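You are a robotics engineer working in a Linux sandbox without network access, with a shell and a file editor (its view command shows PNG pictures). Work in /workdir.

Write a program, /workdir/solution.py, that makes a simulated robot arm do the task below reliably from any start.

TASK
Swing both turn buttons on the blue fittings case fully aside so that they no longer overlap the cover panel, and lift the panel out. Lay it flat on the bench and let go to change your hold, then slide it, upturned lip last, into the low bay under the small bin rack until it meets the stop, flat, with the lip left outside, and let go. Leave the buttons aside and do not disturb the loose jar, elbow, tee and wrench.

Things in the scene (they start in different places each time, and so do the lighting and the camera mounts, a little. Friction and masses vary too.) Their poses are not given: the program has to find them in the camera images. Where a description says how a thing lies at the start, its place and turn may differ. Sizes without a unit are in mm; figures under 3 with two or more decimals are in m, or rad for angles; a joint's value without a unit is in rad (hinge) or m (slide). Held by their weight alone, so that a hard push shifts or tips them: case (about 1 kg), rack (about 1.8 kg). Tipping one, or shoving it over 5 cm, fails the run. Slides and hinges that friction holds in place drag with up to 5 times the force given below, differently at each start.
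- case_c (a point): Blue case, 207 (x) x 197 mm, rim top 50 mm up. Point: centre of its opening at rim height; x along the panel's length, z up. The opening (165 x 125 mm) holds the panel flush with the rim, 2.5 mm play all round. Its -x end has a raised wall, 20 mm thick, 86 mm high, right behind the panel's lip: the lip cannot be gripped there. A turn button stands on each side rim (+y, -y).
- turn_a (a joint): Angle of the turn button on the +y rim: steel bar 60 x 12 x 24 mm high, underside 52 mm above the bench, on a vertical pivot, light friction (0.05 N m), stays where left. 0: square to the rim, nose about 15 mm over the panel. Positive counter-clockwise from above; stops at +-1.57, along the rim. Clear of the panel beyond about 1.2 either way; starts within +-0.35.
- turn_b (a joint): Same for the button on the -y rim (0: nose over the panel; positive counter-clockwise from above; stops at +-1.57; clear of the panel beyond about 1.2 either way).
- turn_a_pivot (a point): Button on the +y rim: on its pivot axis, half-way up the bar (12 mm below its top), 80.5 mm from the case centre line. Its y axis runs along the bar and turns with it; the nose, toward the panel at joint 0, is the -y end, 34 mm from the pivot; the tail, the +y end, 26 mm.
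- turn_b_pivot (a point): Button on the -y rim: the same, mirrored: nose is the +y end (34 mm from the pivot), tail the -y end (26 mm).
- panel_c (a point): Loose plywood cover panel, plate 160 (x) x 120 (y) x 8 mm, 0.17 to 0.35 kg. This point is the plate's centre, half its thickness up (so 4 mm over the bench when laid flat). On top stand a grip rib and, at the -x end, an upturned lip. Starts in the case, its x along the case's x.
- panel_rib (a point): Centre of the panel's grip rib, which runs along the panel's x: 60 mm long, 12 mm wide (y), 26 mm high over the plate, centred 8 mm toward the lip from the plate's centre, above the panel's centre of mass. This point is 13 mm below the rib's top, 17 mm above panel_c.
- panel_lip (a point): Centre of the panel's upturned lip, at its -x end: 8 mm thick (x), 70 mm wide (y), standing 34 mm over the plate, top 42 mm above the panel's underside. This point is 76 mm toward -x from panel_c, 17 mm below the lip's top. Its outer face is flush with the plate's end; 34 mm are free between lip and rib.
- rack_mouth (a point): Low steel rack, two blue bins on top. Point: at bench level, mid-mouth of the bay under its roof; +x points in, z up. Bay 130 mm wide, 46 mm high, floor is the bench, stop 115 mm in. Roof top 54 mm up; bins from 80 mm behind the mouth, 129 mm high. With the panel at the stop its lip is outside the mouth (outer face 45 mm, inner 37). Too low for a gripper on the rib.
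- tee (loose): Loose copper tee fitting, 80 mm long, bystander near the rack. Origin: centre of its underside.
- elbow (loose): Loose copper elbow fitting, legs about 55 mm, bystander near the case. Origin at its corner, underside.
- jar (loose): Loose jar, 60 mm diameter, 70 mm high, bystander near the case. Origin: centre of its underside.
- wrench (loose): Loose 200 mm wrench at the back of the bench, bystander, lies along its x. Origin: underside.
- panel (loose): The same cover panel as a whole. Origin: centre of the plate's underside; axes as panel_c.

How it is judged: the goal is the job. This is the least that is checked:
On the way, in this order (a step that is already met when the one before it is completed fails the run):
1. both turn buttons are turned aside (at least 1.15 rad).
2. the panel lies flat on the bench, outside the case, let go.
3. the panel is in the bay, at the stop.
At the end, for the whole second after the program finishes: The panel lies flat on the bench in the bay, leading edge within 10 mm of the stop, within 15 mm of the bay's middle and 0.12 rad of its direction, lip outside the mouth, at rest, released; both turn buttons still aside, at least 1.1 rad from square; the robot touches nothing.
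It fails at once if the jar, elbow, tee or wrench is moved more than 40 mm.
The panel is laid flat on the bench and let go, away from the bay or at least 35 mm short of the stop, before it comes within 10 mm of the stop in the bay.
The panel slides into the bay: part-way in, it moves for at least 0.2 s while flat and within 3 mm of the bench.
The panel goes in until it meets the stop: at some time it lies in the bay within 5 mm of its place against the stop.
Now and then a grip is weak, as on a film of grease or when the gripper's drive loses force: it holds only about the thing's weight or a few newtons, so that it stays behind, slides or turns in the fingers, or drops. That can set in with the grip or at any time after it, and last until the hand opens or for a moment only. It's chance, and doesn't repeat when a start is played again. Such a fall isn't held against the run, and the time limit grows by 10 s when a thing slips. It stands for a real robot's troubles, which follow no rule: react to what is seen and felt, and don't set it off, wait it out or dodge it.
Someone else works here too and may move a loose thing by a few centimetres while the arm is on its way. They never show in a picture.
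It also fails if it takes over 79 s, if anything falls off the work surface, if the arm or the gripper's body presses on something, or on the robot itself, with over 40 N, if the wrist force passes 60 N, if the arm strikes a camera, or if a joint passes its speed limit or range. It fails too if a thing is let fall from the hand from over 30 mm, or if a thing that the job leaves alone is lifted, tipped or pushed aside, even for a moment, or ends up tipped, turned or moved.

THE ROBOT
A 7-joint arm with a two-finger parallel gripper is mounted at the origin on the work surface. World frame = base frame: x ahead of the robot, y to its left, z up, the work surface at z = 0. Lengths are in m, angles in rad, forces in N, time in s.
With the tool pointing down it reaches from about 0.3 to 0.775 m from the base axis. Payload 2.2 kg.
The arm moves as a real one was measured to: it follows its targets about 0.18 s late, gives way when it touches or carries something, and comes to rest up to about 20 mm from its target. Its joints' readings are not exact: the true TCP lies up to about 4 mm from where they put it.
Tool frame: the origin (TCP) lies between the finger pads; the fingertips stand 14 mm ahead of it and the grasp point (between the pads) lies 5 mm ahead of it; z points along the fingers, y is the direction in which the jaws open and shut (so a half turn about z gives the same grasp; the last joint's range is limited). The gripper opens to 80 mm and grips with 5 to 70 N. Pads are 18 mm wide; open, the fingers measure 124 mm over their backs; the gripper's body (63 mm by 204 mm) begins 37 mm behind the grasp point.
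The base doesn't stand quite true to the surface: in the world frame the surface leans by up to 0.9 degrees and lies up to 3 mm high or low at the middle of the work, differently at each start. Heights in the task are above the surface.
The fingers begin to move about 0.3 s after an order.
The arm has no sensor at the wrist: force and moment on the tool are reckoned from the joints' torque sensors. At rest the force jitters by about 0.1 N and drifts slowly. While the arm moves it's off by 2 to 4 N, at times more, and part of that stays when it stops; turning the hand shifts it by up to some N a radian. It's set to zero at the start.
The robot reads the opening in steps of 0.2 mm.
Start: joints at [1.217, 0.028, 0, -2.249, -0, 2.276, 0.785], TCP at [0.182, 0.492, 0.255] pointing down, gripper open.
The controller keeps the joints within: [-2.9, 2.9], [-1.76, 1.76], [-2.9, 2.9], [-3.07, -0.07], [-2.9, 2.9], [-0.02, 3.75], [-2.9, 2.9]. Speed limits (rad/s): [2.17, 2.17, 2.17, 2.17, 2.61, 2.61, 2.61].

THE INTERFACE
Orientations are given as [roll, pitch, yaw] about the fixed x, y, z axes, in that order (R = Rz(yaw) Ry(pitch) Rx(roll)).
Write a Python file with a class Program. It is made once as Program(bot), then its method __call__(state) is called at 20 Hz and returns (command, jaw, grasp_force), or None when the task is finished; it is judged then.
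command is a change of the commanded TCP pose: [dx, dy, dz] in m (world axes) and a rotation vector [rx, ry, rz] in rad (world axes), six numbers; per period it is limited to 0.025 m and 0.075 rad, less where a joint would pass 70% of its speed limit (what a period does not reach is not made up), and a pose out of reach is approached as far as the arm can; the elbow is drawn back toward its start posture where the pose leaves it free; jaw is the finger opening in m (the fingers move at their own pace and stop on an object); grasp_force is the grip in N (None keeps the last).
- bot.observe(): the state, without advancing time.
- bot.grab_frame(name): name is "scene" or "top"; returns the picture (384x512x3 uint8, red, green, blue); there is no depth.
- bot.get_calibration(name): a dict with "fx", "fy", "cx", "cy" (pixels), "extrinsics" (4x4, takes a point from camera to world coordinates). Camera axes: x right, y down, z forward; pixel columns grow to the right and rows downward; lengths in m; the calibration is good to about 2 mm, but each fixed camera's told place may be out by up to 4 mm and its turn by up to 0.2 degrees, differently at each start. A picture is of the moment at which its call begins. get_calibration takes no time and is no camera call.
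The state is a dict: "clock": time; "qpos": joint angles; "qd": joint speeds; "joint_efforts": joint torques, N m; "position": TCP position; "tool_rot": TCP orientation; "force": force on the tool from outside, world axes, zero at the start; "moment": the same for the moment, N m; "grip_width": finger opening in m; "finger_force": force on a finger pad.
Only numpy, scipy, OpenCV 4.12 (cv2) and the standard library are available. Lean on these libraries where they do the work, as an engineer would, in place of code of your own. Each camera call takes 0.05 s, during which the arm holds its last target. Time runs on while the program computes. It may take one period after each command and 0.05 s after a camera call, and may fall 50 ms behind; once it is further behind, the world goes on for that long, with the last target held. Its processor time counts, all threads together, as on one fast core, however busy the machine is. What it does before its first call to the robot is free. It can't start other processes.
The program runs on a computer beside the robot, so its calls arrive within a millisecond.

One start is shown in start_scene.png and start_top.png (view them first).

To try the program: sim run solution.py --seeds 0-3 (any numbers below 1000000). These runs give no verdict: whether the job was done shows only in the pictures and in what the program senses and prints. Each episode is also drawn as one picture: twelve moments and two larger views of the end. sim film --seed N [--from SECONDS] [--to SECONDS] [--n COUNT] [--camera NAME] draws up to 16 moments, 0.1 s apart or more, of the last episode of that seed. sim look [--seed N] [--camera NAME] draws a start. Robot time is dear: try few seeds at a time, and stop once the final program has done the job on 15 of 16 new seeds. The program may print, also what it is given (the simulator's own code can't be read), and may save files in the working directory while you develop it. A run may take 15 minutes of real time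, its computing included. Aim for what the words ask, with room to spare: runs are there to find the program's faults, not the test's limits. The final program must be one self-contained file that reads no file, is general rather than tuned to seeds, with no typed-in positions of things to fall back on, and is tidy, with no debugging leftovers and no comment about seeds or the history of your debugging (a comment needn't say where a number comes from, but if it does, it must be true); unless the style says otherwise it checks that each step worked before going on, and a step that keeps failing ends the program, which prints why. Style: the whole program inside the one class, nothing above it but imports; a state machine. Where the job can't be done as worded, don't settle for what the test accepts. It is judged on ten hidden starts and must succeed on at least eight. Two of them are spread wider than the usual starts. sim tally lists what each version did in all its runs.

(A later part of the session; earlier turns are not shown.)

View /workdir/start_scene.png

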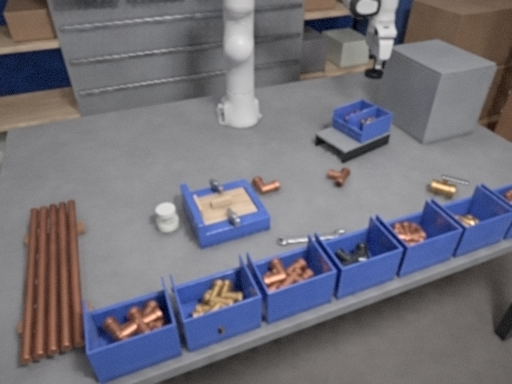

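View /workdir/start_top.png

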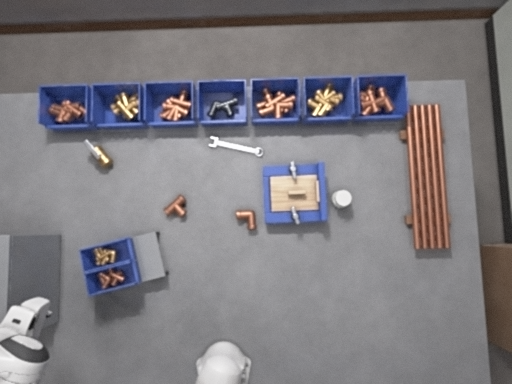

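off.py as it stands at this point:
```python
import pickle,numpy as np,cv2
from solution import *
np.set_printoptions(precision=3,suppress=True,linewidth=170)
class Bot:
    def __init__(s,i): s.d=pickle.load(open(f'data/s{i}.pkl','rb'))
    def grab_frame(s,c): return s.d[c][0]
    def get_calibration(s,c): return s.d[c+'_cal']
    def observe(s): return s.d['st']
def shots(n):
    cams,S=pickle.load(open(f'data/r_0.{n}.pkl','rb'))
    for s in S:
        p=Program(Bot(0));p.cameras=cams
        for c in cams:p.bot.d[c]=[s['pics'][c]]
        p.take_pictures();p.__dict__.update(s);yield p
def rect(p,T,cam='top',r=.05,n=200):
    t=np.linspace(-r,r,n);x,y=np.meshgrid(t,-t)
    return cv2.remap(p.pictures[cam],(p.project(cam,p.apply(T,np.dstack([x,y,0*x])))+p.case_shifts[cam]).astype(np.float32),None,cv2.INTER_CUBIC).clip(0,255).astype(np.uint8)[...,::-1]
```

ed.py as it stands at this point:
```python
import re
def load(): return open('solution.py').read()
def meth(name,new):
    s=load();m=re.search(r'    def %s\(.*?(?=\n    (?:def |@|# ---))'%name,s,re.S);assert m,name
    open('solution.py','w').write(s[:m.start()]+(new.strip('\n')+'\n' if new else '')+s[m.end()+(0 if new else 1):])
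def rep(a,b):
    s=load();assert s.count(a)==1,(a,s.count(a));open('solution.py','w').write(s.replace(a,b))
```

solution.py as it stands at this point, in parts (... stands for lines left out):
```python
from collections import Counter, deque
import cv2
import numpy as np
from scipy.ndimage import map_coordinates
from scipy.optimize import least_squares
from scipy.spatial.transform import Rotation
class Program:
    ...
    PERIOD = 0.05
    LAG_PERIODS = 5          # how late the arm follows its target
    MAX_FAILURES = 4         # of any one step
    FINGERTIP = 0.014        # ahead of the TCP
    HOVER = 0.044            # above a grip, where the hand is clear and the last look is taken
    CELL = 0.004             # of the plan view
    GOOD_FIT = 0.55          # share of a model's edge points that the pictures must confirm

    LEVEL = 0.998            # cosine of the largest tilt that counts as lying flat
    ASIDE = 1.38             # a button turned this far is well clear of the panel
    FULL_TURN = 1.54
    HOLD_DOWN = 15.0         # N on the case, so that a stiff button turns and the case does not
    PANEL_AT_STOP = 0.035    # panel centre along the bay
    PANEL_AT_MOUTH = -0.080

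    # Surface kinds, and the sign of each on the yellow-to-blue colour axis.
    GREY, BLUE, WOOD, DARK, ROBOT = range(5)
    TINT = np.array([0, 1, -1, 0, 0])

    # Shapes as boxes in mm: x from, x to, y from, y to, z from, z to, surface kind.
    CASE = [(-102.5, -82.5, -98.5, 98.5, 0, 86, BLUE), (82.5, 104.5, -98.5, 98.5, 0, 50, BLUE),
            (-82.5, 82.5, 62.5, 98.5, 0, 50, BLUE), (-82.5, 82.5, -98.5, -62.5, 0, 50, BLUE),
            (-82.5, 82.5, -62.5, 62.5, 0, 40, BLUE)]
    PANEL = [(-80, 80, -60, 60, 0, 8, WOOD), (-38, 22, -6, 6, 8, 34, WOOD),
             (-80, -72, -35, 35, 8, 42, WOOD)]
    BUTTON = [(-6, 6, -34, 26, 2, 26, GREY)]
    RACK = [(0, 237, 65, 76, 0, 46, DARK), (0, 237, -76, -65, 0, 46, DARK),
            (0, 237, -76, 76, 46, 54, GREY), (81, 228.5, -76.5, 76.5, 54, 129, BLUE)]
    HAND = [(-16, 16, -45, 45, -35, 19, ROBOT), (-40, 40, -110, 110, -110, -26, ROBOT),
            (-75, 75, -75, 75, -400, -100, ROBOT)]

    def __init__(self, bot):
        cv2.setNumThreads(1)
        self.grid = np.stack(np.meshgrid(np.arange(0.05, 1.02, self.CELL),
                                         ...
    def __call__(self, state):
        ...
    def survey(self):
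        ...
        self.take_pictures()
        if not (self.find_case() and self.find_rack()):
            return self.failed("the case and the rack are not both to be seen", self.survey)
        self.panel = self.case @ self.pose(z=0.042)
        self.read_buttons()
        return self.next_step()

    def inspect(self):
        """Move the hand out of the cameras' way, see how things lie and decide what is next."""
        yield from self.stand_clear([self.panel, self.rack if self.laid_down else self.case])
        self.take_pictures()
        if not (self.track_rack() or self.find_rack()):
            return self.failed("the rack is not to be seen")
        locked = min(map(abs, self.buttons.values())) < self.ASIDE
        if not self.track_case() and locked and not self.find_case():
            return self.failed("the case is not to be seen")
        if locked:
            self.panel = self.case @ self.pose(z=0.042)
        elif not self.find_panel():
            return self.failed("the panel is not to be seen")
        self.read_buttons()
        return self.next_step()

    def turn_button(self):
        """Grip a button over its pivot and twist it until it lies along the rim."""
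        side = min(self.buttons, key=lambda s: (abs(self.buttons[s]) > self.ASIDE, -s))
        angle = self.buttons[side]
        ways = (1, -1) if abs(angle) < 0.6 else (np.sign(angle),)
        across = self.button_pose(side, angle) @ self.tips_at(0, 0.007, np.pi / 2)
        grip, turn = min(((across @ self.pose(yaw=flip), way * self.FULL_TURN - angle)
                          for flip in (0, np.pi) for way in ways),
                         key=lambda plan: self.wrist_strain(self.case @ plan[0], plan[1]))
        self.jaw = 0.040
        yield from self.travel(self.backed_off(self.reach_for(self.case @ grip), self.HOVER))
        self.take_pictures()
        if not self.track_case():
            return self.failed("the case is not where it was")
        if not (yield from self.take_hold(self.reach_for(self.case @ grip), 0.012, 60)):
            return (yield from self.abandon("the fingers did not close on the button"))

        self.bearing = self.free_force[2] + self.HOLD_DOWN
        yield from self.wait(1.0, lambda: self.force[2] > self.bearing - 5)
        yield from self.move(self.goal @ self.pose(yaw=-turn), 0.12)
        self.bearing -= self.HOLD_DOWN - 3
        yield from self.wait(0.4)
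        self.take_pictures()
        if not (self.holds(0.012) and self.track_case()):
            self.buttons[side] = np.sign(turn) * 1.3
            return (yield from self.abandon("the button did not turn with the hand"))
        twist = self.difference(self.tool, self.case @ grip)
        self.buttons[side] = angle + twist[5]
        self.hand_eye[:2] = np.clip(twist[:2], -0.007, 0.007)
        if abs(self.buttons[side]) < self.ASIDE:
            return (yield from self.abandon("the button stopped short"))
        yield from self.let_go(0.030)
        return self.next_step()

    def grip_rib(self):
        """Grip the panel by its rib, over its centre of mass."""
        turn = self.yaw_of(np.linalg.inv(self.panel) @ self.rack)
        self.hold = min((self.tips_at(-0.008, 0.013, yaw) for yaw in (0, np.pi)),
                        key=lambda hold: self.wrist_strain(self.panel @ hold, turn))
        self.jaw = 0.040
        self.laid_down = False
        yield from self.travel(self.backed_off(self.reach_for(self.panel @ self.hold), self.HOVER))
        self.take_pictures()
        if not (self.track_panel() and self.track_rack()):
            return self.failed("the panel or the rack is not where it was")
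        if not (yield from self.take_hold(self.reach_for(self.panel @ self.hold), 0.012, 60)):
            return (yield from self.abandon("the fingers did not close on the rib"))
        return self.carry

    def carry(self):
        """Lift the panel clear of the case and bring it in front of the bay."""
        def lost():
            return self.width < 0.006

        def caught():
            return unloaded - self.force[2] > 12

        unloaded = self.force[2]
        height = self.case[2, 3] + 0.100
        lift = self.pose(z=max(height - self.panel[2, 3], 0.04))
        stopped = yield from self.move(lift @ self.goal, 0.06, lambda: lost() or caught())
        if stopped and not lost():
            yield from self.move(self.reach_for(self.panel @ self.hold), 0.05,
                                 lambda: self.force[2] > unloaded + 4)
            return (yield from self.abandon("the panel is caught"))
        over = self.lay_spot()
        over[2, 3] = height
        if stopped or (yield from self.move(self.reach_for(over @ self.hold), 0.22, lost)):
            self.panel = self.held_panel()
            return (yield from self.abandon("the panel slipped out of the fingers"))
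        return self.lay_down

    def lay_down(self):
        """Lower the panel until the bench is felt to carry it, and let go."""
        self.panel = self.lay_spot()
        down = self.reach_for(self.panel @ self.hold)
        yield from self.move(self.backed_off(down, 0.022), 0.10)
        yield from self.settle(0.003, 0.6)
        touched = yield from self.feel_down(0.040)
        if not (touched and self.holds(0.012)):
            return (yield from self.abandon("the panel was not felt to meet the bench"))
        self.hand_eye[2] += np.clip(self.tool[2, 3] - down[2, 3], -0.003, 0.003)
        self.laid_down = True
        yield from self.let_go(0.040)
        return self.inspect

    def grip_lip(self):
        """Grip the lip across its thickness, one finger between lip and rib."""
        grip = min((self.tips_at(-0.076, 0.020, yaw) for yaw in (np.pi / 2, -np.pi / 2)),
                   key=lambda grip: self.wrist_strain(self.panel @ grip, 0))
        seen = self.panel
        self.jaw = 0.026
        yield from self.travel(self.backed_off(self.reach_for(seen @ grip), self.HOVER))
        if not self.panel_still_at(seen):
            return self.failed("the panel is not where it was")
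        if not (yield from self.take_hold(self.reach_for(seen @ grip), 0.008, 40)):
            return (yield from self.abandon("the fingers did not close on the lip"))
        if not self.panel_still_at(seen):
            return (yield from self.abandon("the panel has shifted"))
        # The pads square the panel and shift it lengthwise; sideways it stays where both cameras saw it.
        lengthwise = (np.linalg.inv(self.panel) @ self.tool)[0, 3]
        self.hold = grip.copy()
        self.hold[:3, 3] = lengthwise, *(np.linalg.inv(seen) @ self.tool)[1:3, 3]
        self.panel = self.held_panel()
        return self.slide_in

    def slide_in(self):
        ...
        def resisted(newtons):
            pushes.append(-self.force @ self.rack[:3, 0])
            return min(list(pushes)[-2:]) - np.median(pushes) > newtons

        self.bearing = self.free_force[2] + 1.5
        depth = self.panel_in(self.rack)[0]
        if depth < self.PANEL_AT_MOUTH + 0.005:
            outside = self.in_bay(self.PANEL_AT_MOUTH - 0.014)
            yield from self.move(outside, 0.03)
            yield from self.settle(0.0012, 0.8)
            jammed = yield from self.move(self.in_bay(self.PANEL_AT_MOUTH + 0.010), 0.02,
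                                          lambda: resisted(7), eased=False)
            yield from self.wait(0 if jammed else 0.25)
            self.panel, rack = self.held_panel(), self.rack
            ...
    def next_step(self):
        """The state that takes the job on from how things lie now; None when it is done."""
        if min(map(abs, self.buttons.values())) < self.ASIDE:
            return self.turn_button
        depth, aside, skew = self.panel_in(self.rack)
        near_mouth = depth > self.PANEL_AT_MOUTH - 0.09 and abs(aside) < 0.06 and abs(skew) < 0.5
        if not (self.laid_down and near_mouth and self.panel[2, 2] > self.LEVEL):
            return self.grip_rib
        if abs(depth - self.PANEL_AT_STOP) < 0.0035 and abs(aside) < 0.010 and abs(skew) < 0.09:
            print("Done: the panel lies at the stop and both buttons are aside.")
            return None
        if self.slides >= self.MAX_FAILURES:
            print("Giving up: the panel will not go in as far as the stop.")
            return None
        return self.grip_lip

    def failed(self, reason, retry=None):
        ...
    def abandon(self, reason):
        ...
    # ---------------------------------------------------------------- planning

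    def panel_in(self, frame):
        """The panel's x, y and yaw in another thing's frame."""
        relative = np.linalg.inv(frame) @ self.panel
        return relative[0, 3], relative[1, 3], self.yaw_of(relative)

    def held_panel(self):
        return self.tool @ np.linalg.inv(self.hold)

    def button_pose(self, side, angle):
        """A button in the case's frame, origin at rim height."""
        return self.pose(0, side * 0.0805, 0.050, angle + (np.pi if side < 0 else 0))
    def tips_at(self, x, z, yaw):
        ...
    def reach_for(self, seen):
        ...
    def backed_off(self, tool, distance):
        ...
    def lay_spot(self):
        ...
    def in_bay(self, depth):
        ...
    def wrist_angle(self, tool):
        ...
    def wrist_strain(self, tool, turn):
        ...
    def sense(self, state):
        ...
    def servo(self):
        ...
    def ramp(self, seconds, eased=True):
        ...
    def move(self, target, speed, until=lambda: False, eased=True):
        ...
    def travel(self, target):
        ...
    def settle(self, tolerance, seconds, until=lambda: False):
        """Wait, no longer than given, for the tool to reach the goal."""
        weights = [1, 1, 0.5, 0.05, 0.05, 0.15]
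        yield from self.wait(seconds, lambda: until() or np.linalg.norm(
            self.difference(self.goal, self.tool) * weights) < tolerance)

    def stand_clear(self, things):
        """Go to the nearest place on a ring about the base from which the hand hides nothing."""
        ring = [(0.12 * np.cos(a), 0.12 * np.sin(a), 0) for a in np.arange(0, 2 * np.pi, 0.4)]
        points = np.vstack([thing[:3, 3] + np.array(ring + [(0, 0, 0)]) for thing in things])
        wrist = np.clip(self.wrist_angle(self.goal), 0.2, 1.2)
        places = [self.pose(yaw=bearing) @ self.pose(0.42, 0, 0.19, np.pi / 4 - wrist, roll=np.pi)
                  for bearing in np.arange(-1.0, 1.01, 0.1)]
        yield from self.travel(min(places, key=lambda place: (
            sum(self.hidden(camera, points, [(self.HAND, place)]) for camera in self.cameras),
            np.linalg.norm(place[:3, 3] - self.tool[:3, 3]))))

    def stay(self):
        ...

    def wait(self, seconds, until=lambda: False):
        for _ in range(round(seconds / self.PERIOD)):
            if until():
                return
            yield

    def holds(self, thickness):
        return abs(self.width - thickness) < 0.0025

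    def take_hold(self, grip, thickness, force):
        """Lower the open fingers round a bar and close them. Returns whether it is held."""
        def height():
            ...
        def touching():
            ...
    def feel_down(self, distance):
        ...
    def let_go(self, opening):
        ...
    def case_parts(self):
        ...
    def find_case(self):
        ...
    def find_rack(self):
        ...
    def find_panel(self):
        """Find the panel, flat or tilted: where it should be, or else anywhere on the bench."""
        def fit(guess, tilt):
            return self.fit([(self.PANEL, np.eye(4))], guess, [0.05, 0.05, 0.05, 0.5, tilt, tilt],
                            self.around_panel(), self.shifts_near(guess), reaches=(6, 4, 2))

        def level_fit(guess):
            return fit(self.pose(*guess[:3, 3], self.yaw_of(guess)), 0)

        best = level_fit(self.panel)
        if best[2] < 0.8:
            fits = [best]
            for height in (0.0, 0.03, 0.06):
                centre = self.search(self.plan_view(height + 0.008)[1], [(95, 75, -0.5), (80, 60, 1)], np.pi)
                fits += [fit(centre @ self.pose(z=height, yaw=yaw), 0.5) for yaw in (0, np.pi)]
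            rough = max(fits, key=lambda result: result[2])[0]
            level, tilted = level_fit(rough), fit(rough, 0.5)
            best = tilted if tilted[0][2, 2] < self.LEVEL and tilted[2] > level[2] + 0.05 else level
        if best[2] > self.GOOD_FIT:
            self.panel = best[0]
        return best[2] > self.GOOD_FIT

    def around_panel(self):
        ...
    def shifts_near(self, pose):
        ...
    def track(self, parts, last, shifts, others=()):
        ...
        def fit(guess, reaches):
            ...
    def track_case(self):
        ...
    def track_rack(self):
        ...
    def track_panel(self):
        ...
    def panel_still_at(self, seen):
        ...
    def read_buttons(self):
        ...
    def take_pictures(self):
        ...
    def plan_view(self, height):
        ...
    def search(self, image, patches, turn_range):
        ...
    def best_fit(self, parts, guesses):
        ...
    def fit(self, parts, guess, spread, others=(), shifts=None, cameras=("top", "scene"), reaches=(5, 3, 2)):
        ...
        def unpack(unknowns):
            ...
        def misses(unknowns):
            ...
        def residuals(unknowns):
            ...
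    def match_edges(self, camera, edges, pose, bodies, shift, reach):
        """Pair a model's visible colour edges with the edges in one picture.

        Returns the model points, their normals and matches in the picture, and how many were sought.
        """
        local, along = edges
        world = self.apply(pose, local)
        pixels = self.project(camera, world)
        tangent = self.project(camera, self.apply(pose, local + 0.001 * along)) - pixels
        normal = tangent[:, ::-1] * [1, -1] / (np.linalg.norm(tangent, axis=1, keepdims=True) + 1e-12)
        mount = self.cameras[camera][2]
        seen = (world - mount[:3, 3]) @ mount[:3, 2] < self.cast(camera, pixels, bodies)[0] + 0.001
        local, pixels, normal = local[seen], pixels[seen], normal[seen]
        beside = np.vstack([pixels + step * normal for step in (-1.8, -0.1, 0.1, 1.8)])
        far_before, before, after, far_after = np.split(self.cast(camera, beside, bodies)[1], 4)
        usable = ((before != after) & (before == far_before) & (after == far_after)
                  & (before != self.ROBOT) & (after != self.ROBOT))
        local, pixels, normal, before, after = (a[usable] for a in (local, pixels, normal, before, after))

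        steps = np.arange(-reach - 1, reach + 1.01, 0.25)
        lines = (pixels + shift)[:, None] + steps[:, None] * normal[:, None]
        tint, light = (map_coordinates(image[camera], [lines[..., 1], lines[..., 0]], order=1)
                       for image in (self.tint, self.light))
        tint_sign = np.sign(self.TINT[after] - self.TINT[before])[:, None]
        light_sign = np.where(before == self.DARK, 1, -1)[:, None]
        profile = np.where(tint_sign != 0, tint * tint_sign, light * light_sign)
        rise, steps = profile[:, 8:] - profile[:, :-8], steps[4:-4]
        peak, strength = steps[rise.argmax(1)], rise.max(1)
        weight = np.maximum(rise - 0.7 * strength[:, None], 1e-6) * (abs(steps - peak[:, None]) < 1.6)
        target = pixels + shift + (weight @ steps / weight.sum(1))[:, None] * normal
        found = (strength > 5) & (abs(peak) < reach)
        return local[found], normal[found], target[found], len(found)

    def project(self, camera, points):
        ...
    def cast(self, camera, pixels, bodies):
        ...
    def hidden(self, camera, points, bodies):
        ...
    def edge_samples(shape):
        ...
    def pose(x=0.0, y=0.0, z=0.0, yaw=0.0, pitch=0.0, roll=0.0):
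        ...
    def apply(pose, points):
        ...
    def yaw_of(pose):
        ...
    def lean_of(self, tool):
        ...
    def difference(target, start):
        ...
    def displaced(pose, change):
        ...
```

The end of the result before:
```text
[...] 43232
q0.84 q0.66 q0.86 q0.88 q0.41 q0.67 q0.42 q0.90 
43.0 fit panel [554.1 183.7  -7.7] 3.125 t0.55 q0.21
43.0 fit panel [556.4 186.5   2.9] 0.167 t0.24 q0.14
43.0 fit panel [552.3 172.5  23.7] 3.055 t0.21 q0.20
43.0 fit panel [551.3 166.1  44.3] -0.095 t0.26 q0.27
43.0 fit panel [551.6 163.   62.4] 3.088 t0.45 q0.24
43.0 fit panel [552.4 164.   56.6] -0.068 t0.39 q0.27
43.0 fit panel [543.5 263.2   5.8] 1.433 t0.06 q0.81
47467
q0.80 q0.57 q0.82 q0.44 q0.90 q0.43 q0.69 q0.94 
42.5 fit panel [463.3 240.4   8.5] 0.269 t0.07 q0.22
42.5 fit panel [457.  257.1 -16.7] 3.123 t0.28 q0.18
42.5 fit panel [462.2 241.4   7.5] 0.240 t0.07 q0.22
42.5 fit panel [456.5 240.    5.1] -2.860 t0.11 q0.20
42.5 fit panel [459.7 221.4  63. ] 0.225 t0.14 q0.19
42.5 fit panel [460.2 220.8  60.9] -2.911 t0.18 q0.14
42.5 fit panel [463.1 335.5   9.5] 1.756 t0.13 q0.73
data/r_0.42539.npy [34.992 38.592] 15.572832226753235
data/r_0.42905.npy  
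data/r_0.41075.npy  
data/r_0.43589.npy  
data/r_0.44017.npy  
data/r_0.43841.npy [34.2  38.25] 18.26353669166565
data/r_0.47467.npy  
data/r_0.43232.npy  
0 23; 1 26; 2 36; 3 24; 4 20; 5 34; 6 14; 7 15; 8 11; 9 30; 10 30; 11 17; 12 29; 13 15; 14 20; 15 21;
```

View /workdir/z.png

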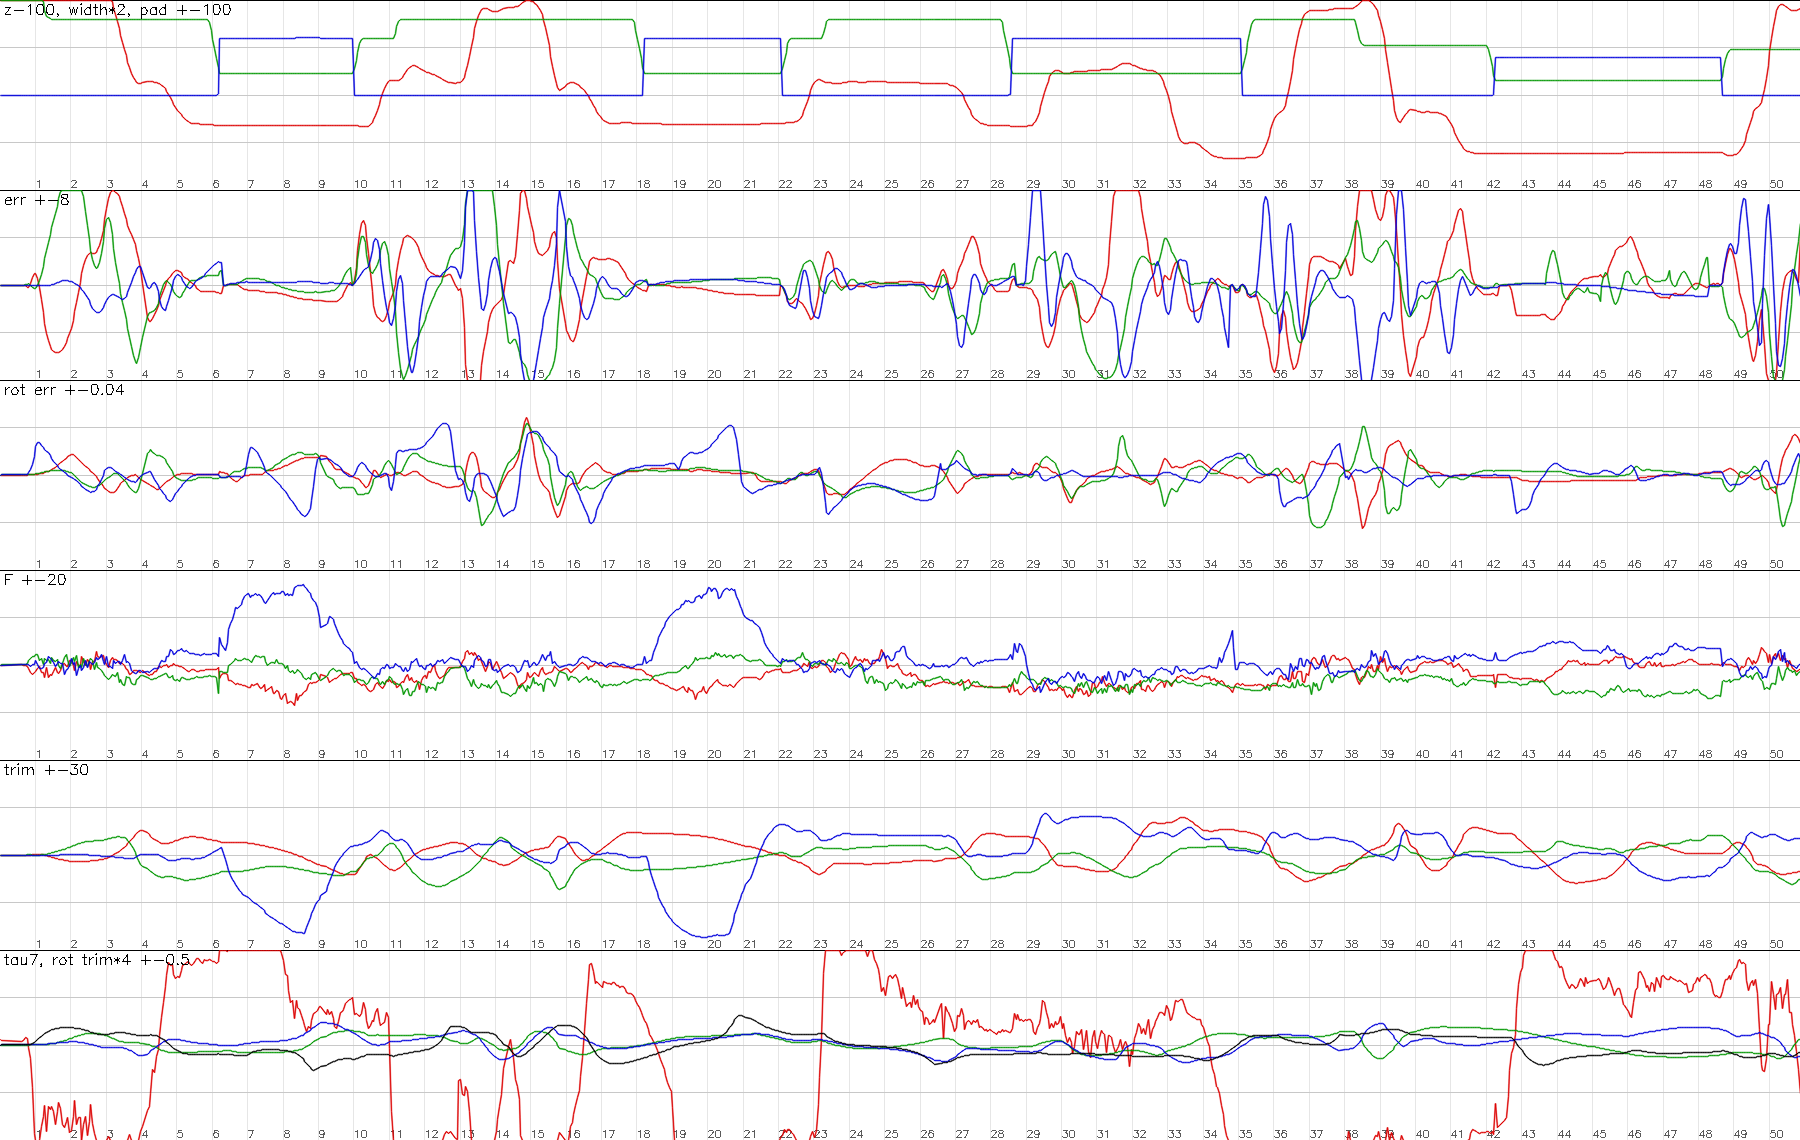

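```bash
cd /workdir; sed 's/^        return local\[found\], normal/        self.rec.append((camera,before[found],after[found],((target-pixels-shift)*normal).sum(1)[found],pixels[found]+shift,target[found],len(found)))\n&/' solution.py > soldbg.py
cat > t7.py <<'E'
import off,soldbg
off.Program=soldbg.Program
from off import *
from collections import defaultdict
A=defaultdict(list);o=[]
def acc(recs,tag):
  for c,b,a,r,px,t,n in recs:
    for lo in range(4):
        for hi in range(lo+1,4):
            v=np.r_[r[(b==hi)&(a==lo)],-r[(b==lo)&(a==hi)]]
            if len(v)>10:A[tag,c,'GBWD'[hi]+' into '+'GBWD'[lo]].append(np.mean(v))
    A[tag,c,'found'].append(len(r)/n)
def dr(p,rec):
    c,b,a,r,px,t,n=rec;u,v=((px.max(0)+px.min(0))/2).astype(int);r=50;k=6
    im=cv2.resize(cv2.getRectSubPix(p.pictures[c].clip(0,255).astype(np.uint8),(2*r+1,2*r+1),(int(u),int(v))),None,fx=k,fy=k,interpolation=cv2.INTER_CUBIC)
    for a,col in((px,(255,0,0)),(t,(0,255,0))):
        for q in a: cv2.circle(im,tuple(((q-[u-r,v-r]+.5)*k).astype(int).tolist()),1,col,-1)
    return im[...,::-1]
for i in range(16):
    p=Program(Bot(i));p.rec=[];p.take_pictures();p.find_case();acc(p.rec[-2:],'case');p.find_rack();acc(p.rec[-2:],'rack')
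for n in (44017,42905,42539,43589,43232,47467,41075):
    S=list(shots(n))
    p=[p for p in S if p.state=='inspect' and p.laid_down][0];p.rec=[];p.find_panel();acc(p.rec[-2:],'panel')
    if n in(42539,41075):
        for p in S[1:4]:p.rec=[];p.track_case();o.append(dr(p,p.rec[-1]))
for k,v in A.items():print(k,'%.2f +- %.2f'%(np.mean(v),np.std(v)))
cv2.imwrite('z.png',np.vstack([np.hstack(o[:3]),np.hstack(o[3:])]))
E
python3 t7.py
```

View /workdir/z.png

```text
('case', 'top', 'B into G') -0.18 +- 0.08
('case', 'top', 'W into B') 0.43 +- 0.07
('case', 'top', 'found') 0.93 +- 0.02
('case', 'scene', 'B into G') -0.33 +- 0.10
('case', 'scene', 'W into G') -0.15 +- 0.29
('case', 'scene', 'W into B') 0.35 +- 0.08
('case', 'scene', 'found') 0.89 +- 0.05
('rack', 'top', 'B into G') 0.05 +- 0.15
('rack', 'top', 'D into G') 0.17 +- 0.09
('rack', 'top', 'found') 0.99 +- 0.01
('rack', 'scene', 'B into G') -0.21 +- 0.11
('rack', 'scene', 'D into G') -0.03 +- 0.15
('rack', 'scene', 'found') 0.99 +- 0.01
('case', 'top', 'W into G') 0.34 +- 0.00
('panel', 'top', 'W into G') -0.04 +- 0.09
('panel', 'top', 'found') 1.00 +- 0.00
('panel', 'scene', 'W into G') -0.26 +- 0.05
('panel', 'scene', 'found') 0.96 +- 0.06
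```

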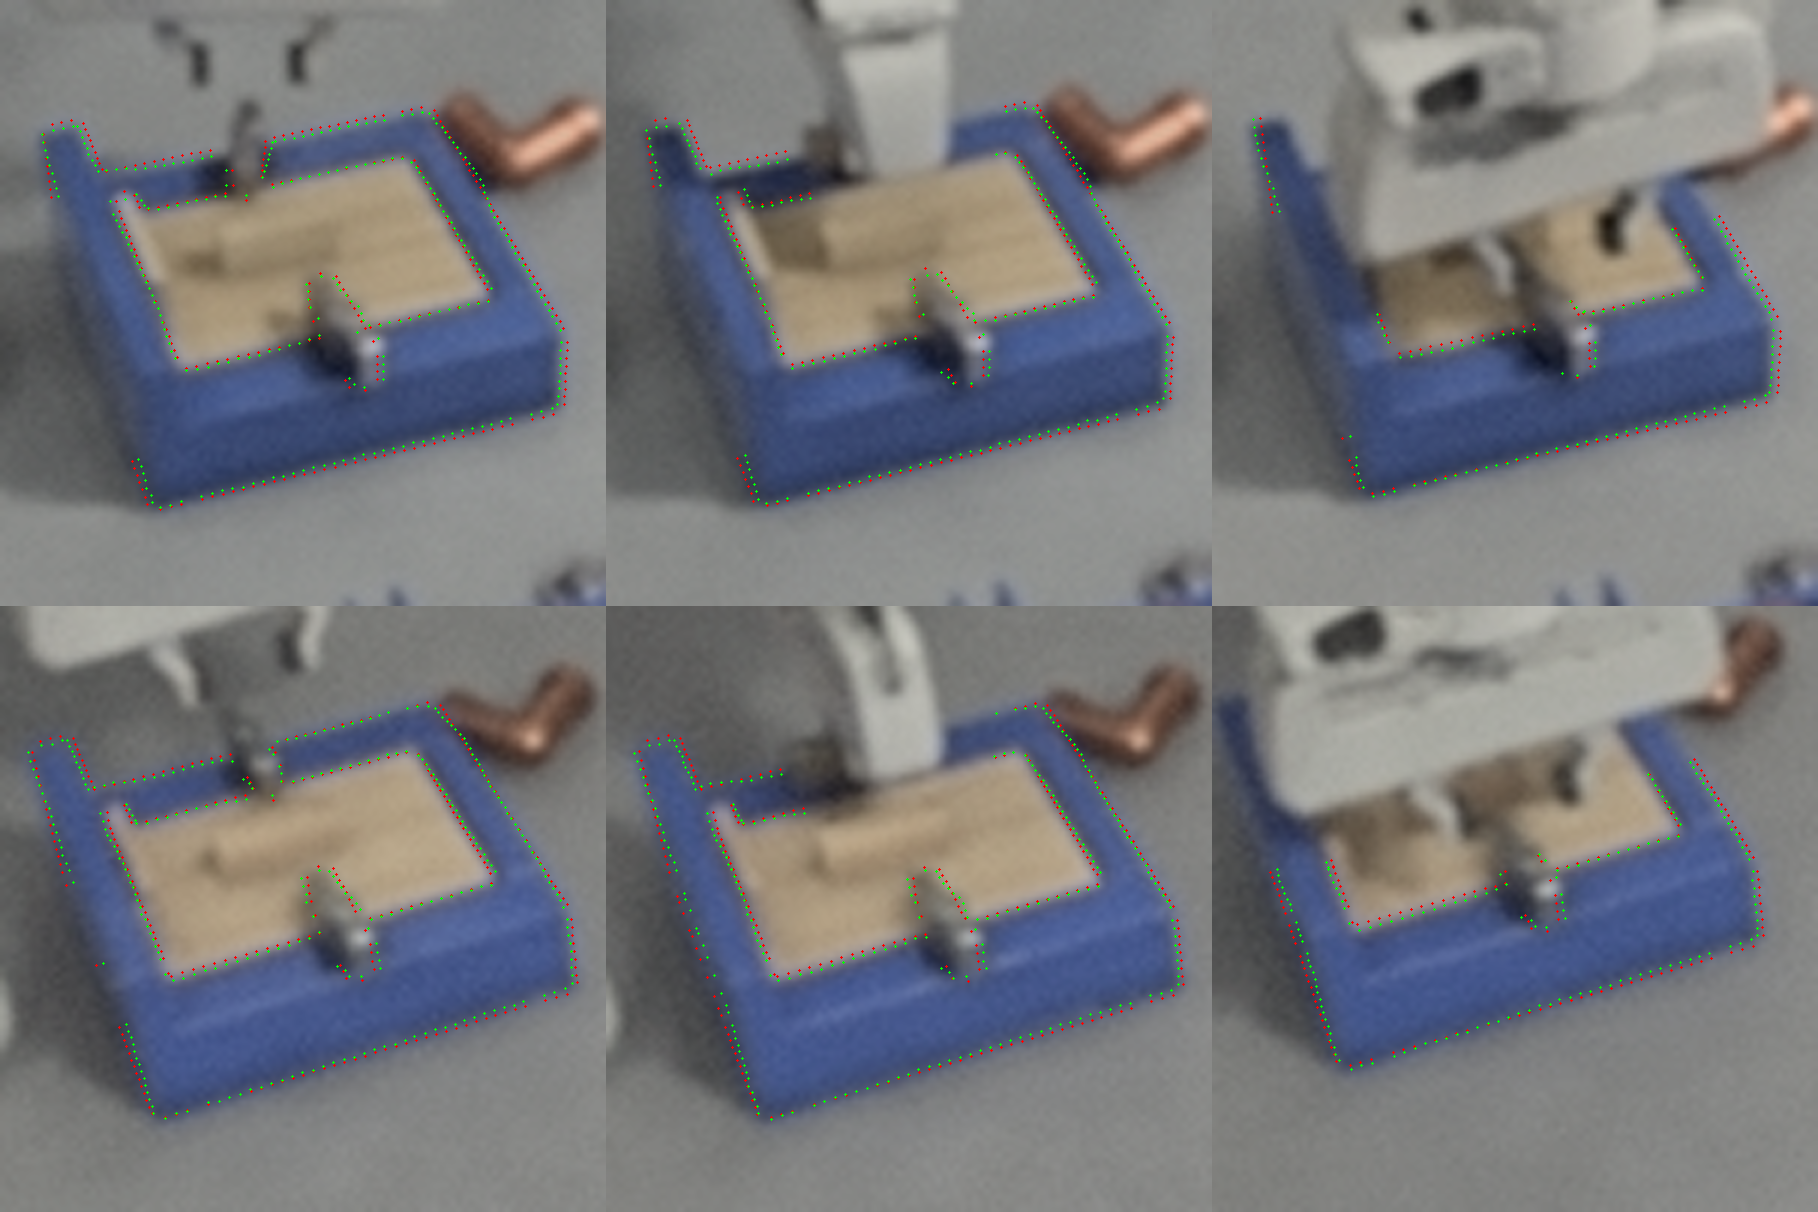

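```bash
cd /workdir; cat > e3.py <<'E'
from ed import *
rep('''    TINT = np.array([0, 1, -1, 0, 0])
''','''    TINT = np.array([0, 1, -1, 0, 0])
    # Pixels by which one kind (row) seems to spread over another (column) in the pictures.
    BLEED = np.array([[0, 0.3, 0.2, 0], [-0.3, 0, -0.4, 0], [-0.2, 0.4, 0, 0], [0, 0, 0, 0]])
''')
rep('''        target = pixels + shift + (weight @ steps / weight.sum(1))[:, None] * normal
''','''        offset = weight @ steps / weight.sum(1) - self.BLEED[before, after]
        target = pixels + shift + offset[:, None] * normal
''')
rep('(81, 228.5, -76.5, 76.5, 54, 129, BLUE)','(80, 229, -77, 77, 54, 129, BLUE)')
rep('FULL_TURN = 1.54','FULL_TURN = 1.53')
meth('wrist_strain','''
    def wrist_cost(self, tool, turn):
        """Cost of a turn that starts at this pose: getting there, and nearing the last joint's limit."""
        angle = self.wrist_angle(tool)
        extreme = max(abs(angle), abs(angle - turn))
        return abs(angle - self.wrist_angle(self.tool)) + abs(turn) + 0.7 * extreme + 20 * max(extreme - 2.3, 0)
''')
s=load().replace('wrist_strain','wrist_cost');open('solution.py','w').write(s)
rep('''        places = [self.pose(yaw=bearing)''','''        bearings = [np.arctan2(thing[1, 3], thing[0, 3]) for thing in (self.case, self.rack)]
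        places = [self.pose(yaw=bearing)''')
rep('np.arange(-1.0, 1.01, 0.1)]','np.linspace(min(*bearings, -0.7), max(*bearings, 0.6), 16)]')
rep('''        if best[2] < 0.8:
''','''        if best[2] < (self.GOOD_FIT if self.under_roof() else 0.82):
''')
rep('''        if not (self.laid_down and near_mouth and self.panel[2, 2] > self.LEVEL):
''','''        if not (self.laid_down and near_mouth and self.panel[2, 2] > self.LEVEL or self.under_roof()):
''')
rep('''    def held_panel(''','''    def under_roof(self):
        """Whether the panel is so far into the bay that its rib is out of reach."""
        depth, aside, _ = self.panel_in(self.rack)
        return depth > -0.04 and abs(aside) < 0.03 and self.panel[2, 3] - self.rack[2, 3] < 0.02

    def held_panel(''')
meth('carry','''
    def carry(self):
        """Lift the panel clear of the case and bring it in front of the bay."""
        def hindered():
            return self.empty_handed() or self.free_force[2] - self.force[2] > 12

        start, height = self.goal, self.case[2, 3] + 0.100
        stopped = False
        for rise, speed in ((0.012, 0.02), (max(height - self.panel[2, 3], 0.04), 0.06)):
            stopped = stopped or (yield from self.move(self.pose(z=rise) @ start, speed, hindered))
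        if stopped and not self.empty_handed():
            yield from self.move(start, 0.03, lambda: self.force[2] > self.free_force[2] + 4)
            return (yield from self.abandon("the panel is caught"))
        over = self.lay_spot()
        over[2, 3] = height
        if stopped or (yield from self.move(self.reach_for(over @ self.hold), 0.22, self.empty_handed)):
            self.panel = self.held_panel()
            return (yield from self.abandon("the panel slipped out of the fingers"))
        return self.lay_down
''')
meth('lay_down','''
    def lay_down(self):
        """Lower the panel until the bench is felt to carry it, and let go."""
        hanging = deque(maxlen=20)

        def landed():
            hanging.append(self.force[2])
            needed = 4.5 if self.tool[2, 3] - down[2, 3] < 0.008 else 10
            return self.empty_handed() or self.force[2] - np.median(hanging) > needed

        self.panel = self.lay_spot()
        down = self.reach_for(self.panel @ self.hold)
        touched = ((yield from self.move(self.backed_off(down, 0.018), 0.08, landed))
                   or (yield from self.move(self.backed_off(down, -0.020), 0.018, landed, eased=False)))
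        if not (touched and self.holds(0.012)):
            return (yield from self.abandon("the panel was not felt to meet the bench"))
        self.stay()
        self.hand_eye[2] = np.clip(self.hand_eye[2] + self.tool[2, 3] - down[2, 3], -0.003, 0.003)
        self.laid_down = True
        yield from self.let_go(0.040)
        return self.inspect
''')
meth('feel_down','')
rep('''    def holds(''','''    def empty_handed(self):
        return self.width < 0.005

    def holds(''')
rep('''            yield from self.settle(0.0012, 0.8)
''','''            yield from self.settle(0.0012, 0.8)
            if not self.panel_still_at(self.on_bench(self.held_panel())):
                return (yield from self.abandon("the panel did not follow the hand"))
''')
meth('in_bay','''
    def on_bench(self, panel):
        """This panel pose made level, at the height at which the panel was seen to lie."""
        return self.pose(*panel[:2, 3], self.panel[2, 3], self.yaw_of(panel))

    def in_bay(self, depth):
        """Tool pose that puts the held panel on the bay's centre line."""
        return self.on_bench(self.rack @ self.pose(depth)) @ self.hold
''')
rep('self.panel, rack = self.held_panel(), self.rack','self.panel, rack = self.on_bench(self.held_panel()), self.rack')
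rep('''                self.panel = self.held_panel()
''','''                self.panel = self.on_bench(self.held_panel())
''')
rep('''        self.panel = self.held_panel()
        self.slides''','''        self.panel = self.on_bench(self.held_panel())
        self.slides''')
rep('''        self.panel = self.held_panel()
        return self.slide_in''','''        self.panel = self.on_bench(self.held_panel())
        return self.slide_in''')
meth('panel_still_at','''
    def panel_still_at(self, expected):
        """Take a fresh look: whether the panel lies where it is expected."""
        self.panel = expected
        self.take_pictures()
        return self.track_panel() and np.all(np.abs(self.panel_in(expected)) < [0.010, 0.006, 0.08])
''')
rep('''        weights = [1, 1, 0.5, 0.05''','''        weights = [1, 1, 0.5 * (self.bearing is None), 0.05''')
rep('''        if locked:
            self.panel = self.case @ self.pose(z=0.042)
        elif not self.find_panel():
''','''        if locked and not self.find_panel():
            self.panel = self.case @ self.pose(z=0.042)
        elif not (locked or self.find_panel()):
''')
meth('inspect','''
    def inspect(self):
        """Move the hand out of the cameras' way, see how things lie and decide what is next."""
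        yield from self.stand_clear([self.panel, self.rack if self.laid_down else self.case])
        self.take_pictures()
        if not (self.track_rack() or not self.laid_down or self.find_rack()):
            return self.failed("the rack is not to be seen")
        if not (self.track_case() or self.buttons_aside() or self.find_case()):
            return self.failed("the case is not to be seen")
        if not self.find_panel():
            return self.failed("the panel is not to be seen")
        self.read_buttons()
        return self.next_step()
''')
rep('''        if min(map(abs, self.buttons.values())) < self.ASIDE:
''','''        if not self.buttons_aside():
''')
rep('''    def under_roof(''','''    def buttons_aside(self):
        return min(map(abs, self.buttons.values())) >= self.ASIDE

    def under_roof(''')
E
python3 e3.py; sed 's/^        return local\[found\], normal/        self.rec.append((camera,before[found],after[found],((target-pixels-shift)*normal).sum(1)[found],pixels[found]+shift,target[found],len(found)))\n&/' solution.py > soldbg.py; python3 t7.py
cat > inj.py <<'E'

Base2=Program
class Program(Base2):
    t0=None
    def __call__(s,st):
        r=super().__call__(st)
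        if r is None: return r
        d={'43841':.0,'44017':.05,'42905':.10,'43232':.25}[s.name[-5:]]
        if s.t0 is None and s.current.__name__=='carry':
            h=s.held_panel()
            if h[2,3]>.075 and np.linalg.norm(h[:2,3]-s.case[:2,3])>=d: s.t0=s.t
        if s.t0 and s.t-s.t0<.3: return r[0],.016,r[2]
        return r
E
cat solution.py dbgtail.py inj.py > dev.py; sim run dev.py --seeds 0,1,2,5 | cut -c1-220
```

```text
('case', 'top', 'B into G') 0.08 +- 0.08
('case', 'top', 'W into B') 0.01 +- 0.07
('case', 'top', 'found') 0.93 +- 0.02
('case', 'scene', 'B into G') -0.06 +- 0.10
('case', 'scene', 'W into G') 0.05 +- 0.30
('case', 'scene', 'W into B') -0.06 +- 0.08
('case', 'scene', 'found') 0.89 +- 0.05
('rack', 'top', 'B into G') 0.16 +- 0.14
('rack', 'top', 'D into G') 0.17 +- 0.09
('rack', 'top', 'found') 0.99 +- 0.01
('rack', 'scene', 'B into G') -0.00 +- 0.14
('rack', 'scene', 'D into G') 0.03 +- 0.14
('rack', 'scene', 'found') 0.99 +- 0.01
('panel', 'top', 'W into G') 0.16 +- 0.09
('panel', 'top', 'found') 1.00 +- 0.00
('panel', 'scene', 'W into G') -0.06 +- 0.05
('panel', 'scene', 'found') 0.96 +- 0.06
seed 0: ran (60.99 s, 3.04 s of it while the program computed)
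  peaks (forces smoothed over 0.04 s; joint_speed as a share of its limit): {'wrist_N': 34.98, 'joint_speed': 0.71}
  printed:
    data/r_0.43841
    0.1 -> turn_button btn 0.20 0.12 he [0. 0. 0.] rel [-437.1 -162.9  452.9] case [ 531.  -176.8    5.5] 1.774 t0.00 rack [481.2 287.    7. ] 1.321 t0.00
    10.0 -> turn_button btn 1.53 0.12 he [ 1.1 -1.4  0. ] rel [-437.3 -163.9  460.4] case [ 531.9 -177.2    5.5] 1.782 t0.00 rack [481.2 287.    7. ] 1.321 t0.00
    18.4 -> grip_rib btn 1.53 1.54 he [ 0.2 -0.7  0. ] rel [-436.9 -162.6  456.7] case [ 530.8 -176.5    5.5] 1.778 t0.00 rack [481.2 287.    7. ] 1.321 t0.00
    carry: the panel slipped out of the fingers; trying again.
    26.3 -> grip_rib btn 1.49 1.53 he [ 0.2 -0.7  0. ] rel [-434.2 -166.6  460.6] case [ 531.2 -176.5    5.5] 1.778 t0.00 rack [481.2 287.    7. ] 1.321 t0.00
    grip_rib: the fingers did not close on the rib; trying again.
    35.9 -> grip_rib btn 1.53 1.53 he [ 0.2 -0.7  0. ] rel [ -426.5  -184.5 -2667. ] case [ 547.3 -173.4    5.5] 1.788 t0.00 rack [481.2 287.    7. ] 1.321 t0.00
    grip_rib: the fingers did not close on the rib; trying again.
    44.9 -> grip_rib btn 1.53 1.53 he [ 0.2 -0.7  0. ] rel [ -426.4  -184.7 -2670.6] case [ 547.8 -173.7    5.5] 1.785 t0.00 rack [481.2 287.    7. ] 1.321 t0.00
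    grip_rib: the fingers did not close on the rib; trying again.
    53.2 -> grip_rib btn 1.53 1.53 he [ 0.2 -0.7  0. ] rel [-426.9 -181.8  461. ] case [ 547.8 -173.7    5.5] 1.786 t0.00 rack [481.2 287.    7. ] 1.321 t0.00
    Giving up: grip_rib keeps failing, the fingers did not close on the rib.
seed 1: ran (54.24 s, 1.79 s of it while the program computed)
  peaks (forces smoothed over 0.04 s; joint_speed as a share of its limit): {'wrist_N': 17.17, 'joint_speed': 0.49}
  printed:
    data/r_0.44017
    0.1 -> turn_button btn -0.28 0.28 he [0. 0. 0.] rel [-395.7 -177.2  682. ] case [ 581.5 -186.7   -1. ] 2.262 t0.00 rack [400.6 207.4  -0.4] 1.580 t0.00
    10.1 -> turn_button btn -1.53 0.28 he [ 1.2 -4.4  0. ] rel [-394.8 -178.   675. ] case [ 582.3 -185.8   -1. ] 2.255 t0.00 rack [400.6 207.4  -0.4] 1.580 t0.00
    18.9 -> grip_rib btn -1.53 1.55 he [ 0.2 -4.3  0. ] rel [-392.4 -180.2  648.6] case [ 584.5 -183.3   -1. ] 2.229 t0.00 rack [400.6 207.4  -0.4] 1.580 t0.00
    carry: the panel slipped out of the fingers; trying again.
    27.3 -> grip_rib btn -1.45 1.57 he [ 0.2 -4.3  0. ] rel [-205.3  -66.2  260.8] case [ 583.5 -183.5   -1. ] 2.238 t0.00 rack [400.6 207.4  -0.4] 1.580 t0.00
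    40.3 -> grip_lip btn -1.49 1.57 he [ 0.2 -4.3  0. ] rel [-100.7    3.8    6.1] case [ 583.8 -183.4   -1. ] 2.239 t0.00 rack [400.6 207.4  -0.4] 1.580 t0.00
    Done: the panel lies at the stop and both buttons are aside.
    52.8 -> None btn -1.49 1.57 he [ 0.2 -4.3  0. ] rel [ 34.8  -1.3 -13.3] case [ 583.5 -183.2   -1. ] 2.245 t0.00 rack [400.6 207.4  -0.4] 1.580 t0.00
seed 2: ran (53.83 s, 1.08 s of it while the program computed)
  peaks (forces smoothed over 0.04 s; joint_speed as a share of its limit): {'wrist_N': 20.81, 'joint_speed': 0.44}
  printed:
    data/r_0.42905
    0.1 -> turn_button btn -0.32 -0.28 he [0. 0. 0.] rel [-478.6 -177.7  -36.6] case [ 589.1 -234.5    1.6] 1.363 t0.00 rack [495.5 267.3   4.4] 1.400 t0.00
    10.5 -> turn_button btn 1.51 -0.28 he [-2.5  1.9  0. ] rel [-480.2 -181.3  -13.9] case [ 592.4 -236.8    1.6] 1.386 t0.00 rack [495.5 267.3   4.4] 1.400 t0.00
    18.6 -> grip_rib btn 1.51 -1.54 he [-3.7 -2.7  0. ] rel [-479.  -181.9   -4.8] case [ 593.2 -235.6    1.6] 1.395 t0.00 rack [495.5 267.3   4.4] 1.400 t0.00
    carry: the panel slipped out of the fingers; trying again.
    27.8 -> grip_rib btn 1.57 -1.45 he [-3.7 -2.7  0. ] rel [-219.9  -36.1 -237.7] case [ 594.8 -236.1    1.6] 1.403 t0.00 rack [495.5 267.3   4.4] 1.400 t0.00
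    40.4 -> grip_lip btn 1.57 -1.41 he [-3.7 -2.7 -1.9] rel [-101.9   -0.9   27.7] case [ 595.1 -236.2    1.6] 1.404 t0.00 rack [495.5 267.3   4.4] 1.400 t0.00
    Done: the panel lies at the stop and both buttons are aside.
    52.4 -> None btn 1.57 -1.41 he [-3.7 -2.7 -1.9] rel [35.6  2.  12. ] case [ 594.9 -236.2    1.6] 1.404 t0.00 rack [495.5 267.3   4.4] 1.400 t0.00
seed 5: ran (54.19 s, 1.19 s of it while the program computed)
  peaks (forces smoothed over 0.04 s; joint_speed as a share of its limit): {'wrist_N': 16.73, 'joint_speed': 0.45}
  printed:
    data/r_0.43232
    0.1 -> turn_button btn 0.32 -0.28 he [0. 0. 0.] rel [-530.4  -59.  -255.6] case [ 528.2 -306.5   -0.3] 1.186 t0.00 rack [538.3 227.1   3.5] 1.441 t0.00
    10.2 -> turn_button btn 1.52 -0.28 he [1.3 0.2 0. ] rel [-531.3  -61.  -240.9] case [ 530.1 -307.6   -0.3] 1.200 t0.00 rack [538.3 227.1   3.5] 1.441 t0.00
    18.4 -> grip_rib btn 1.52 -1.53 he [ 0.5 -1.3  0. ] rel [-530.   -60.7 -243.3] case [ 530.  -306.3   -0.3] 1.198 t0.00 rack [538.3 227.1   3.5] 1.441 t0.00
    lay_down: the panel was not felt to meet the bench; trying again.
    27.3 -> grip_rib btn 1.53 -1.49 he [ 0.5 -1.3  0. ] rel [-149.1   -2.1   -0.7] case [ 528.6 -303.4   -0.3] 1.204 t0.00 rack [538.3 227.1   3.5] 1.441 t0.00
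    40.1 -> grip_lip btn 1.53 -1.49 he [ 0.5 -1.3 -0.7] rel [-98.    1.1   2.7] case [ 529.  -303.4   -0.3] 1.207 t0.00 rack [538.3 227.1   3.5] 1.441 t0.00
    Done: the panel lies at the stop and both buttons are aside.
    52.7 -> None btn 1.53 -1.49 he [ 0.5 -1.3 -0.7] rel [37.2  1.3 19.5] case [ 528.6 -303.4   -0.3] 1.204 t0.00 rack [538.3 227.1   3.5] 1.441 t0.00
seed 0 drawn, picture: /workdir/pics/film_30_0.png
seed 1 drawn, picture: /workdir/pics/film_30_1.png
seed 2 drawn, picture: /workdir/pics/film_30_2.png
seed 5 drawn, picture: /workdir/pics/film_30_5.png
4 run
```

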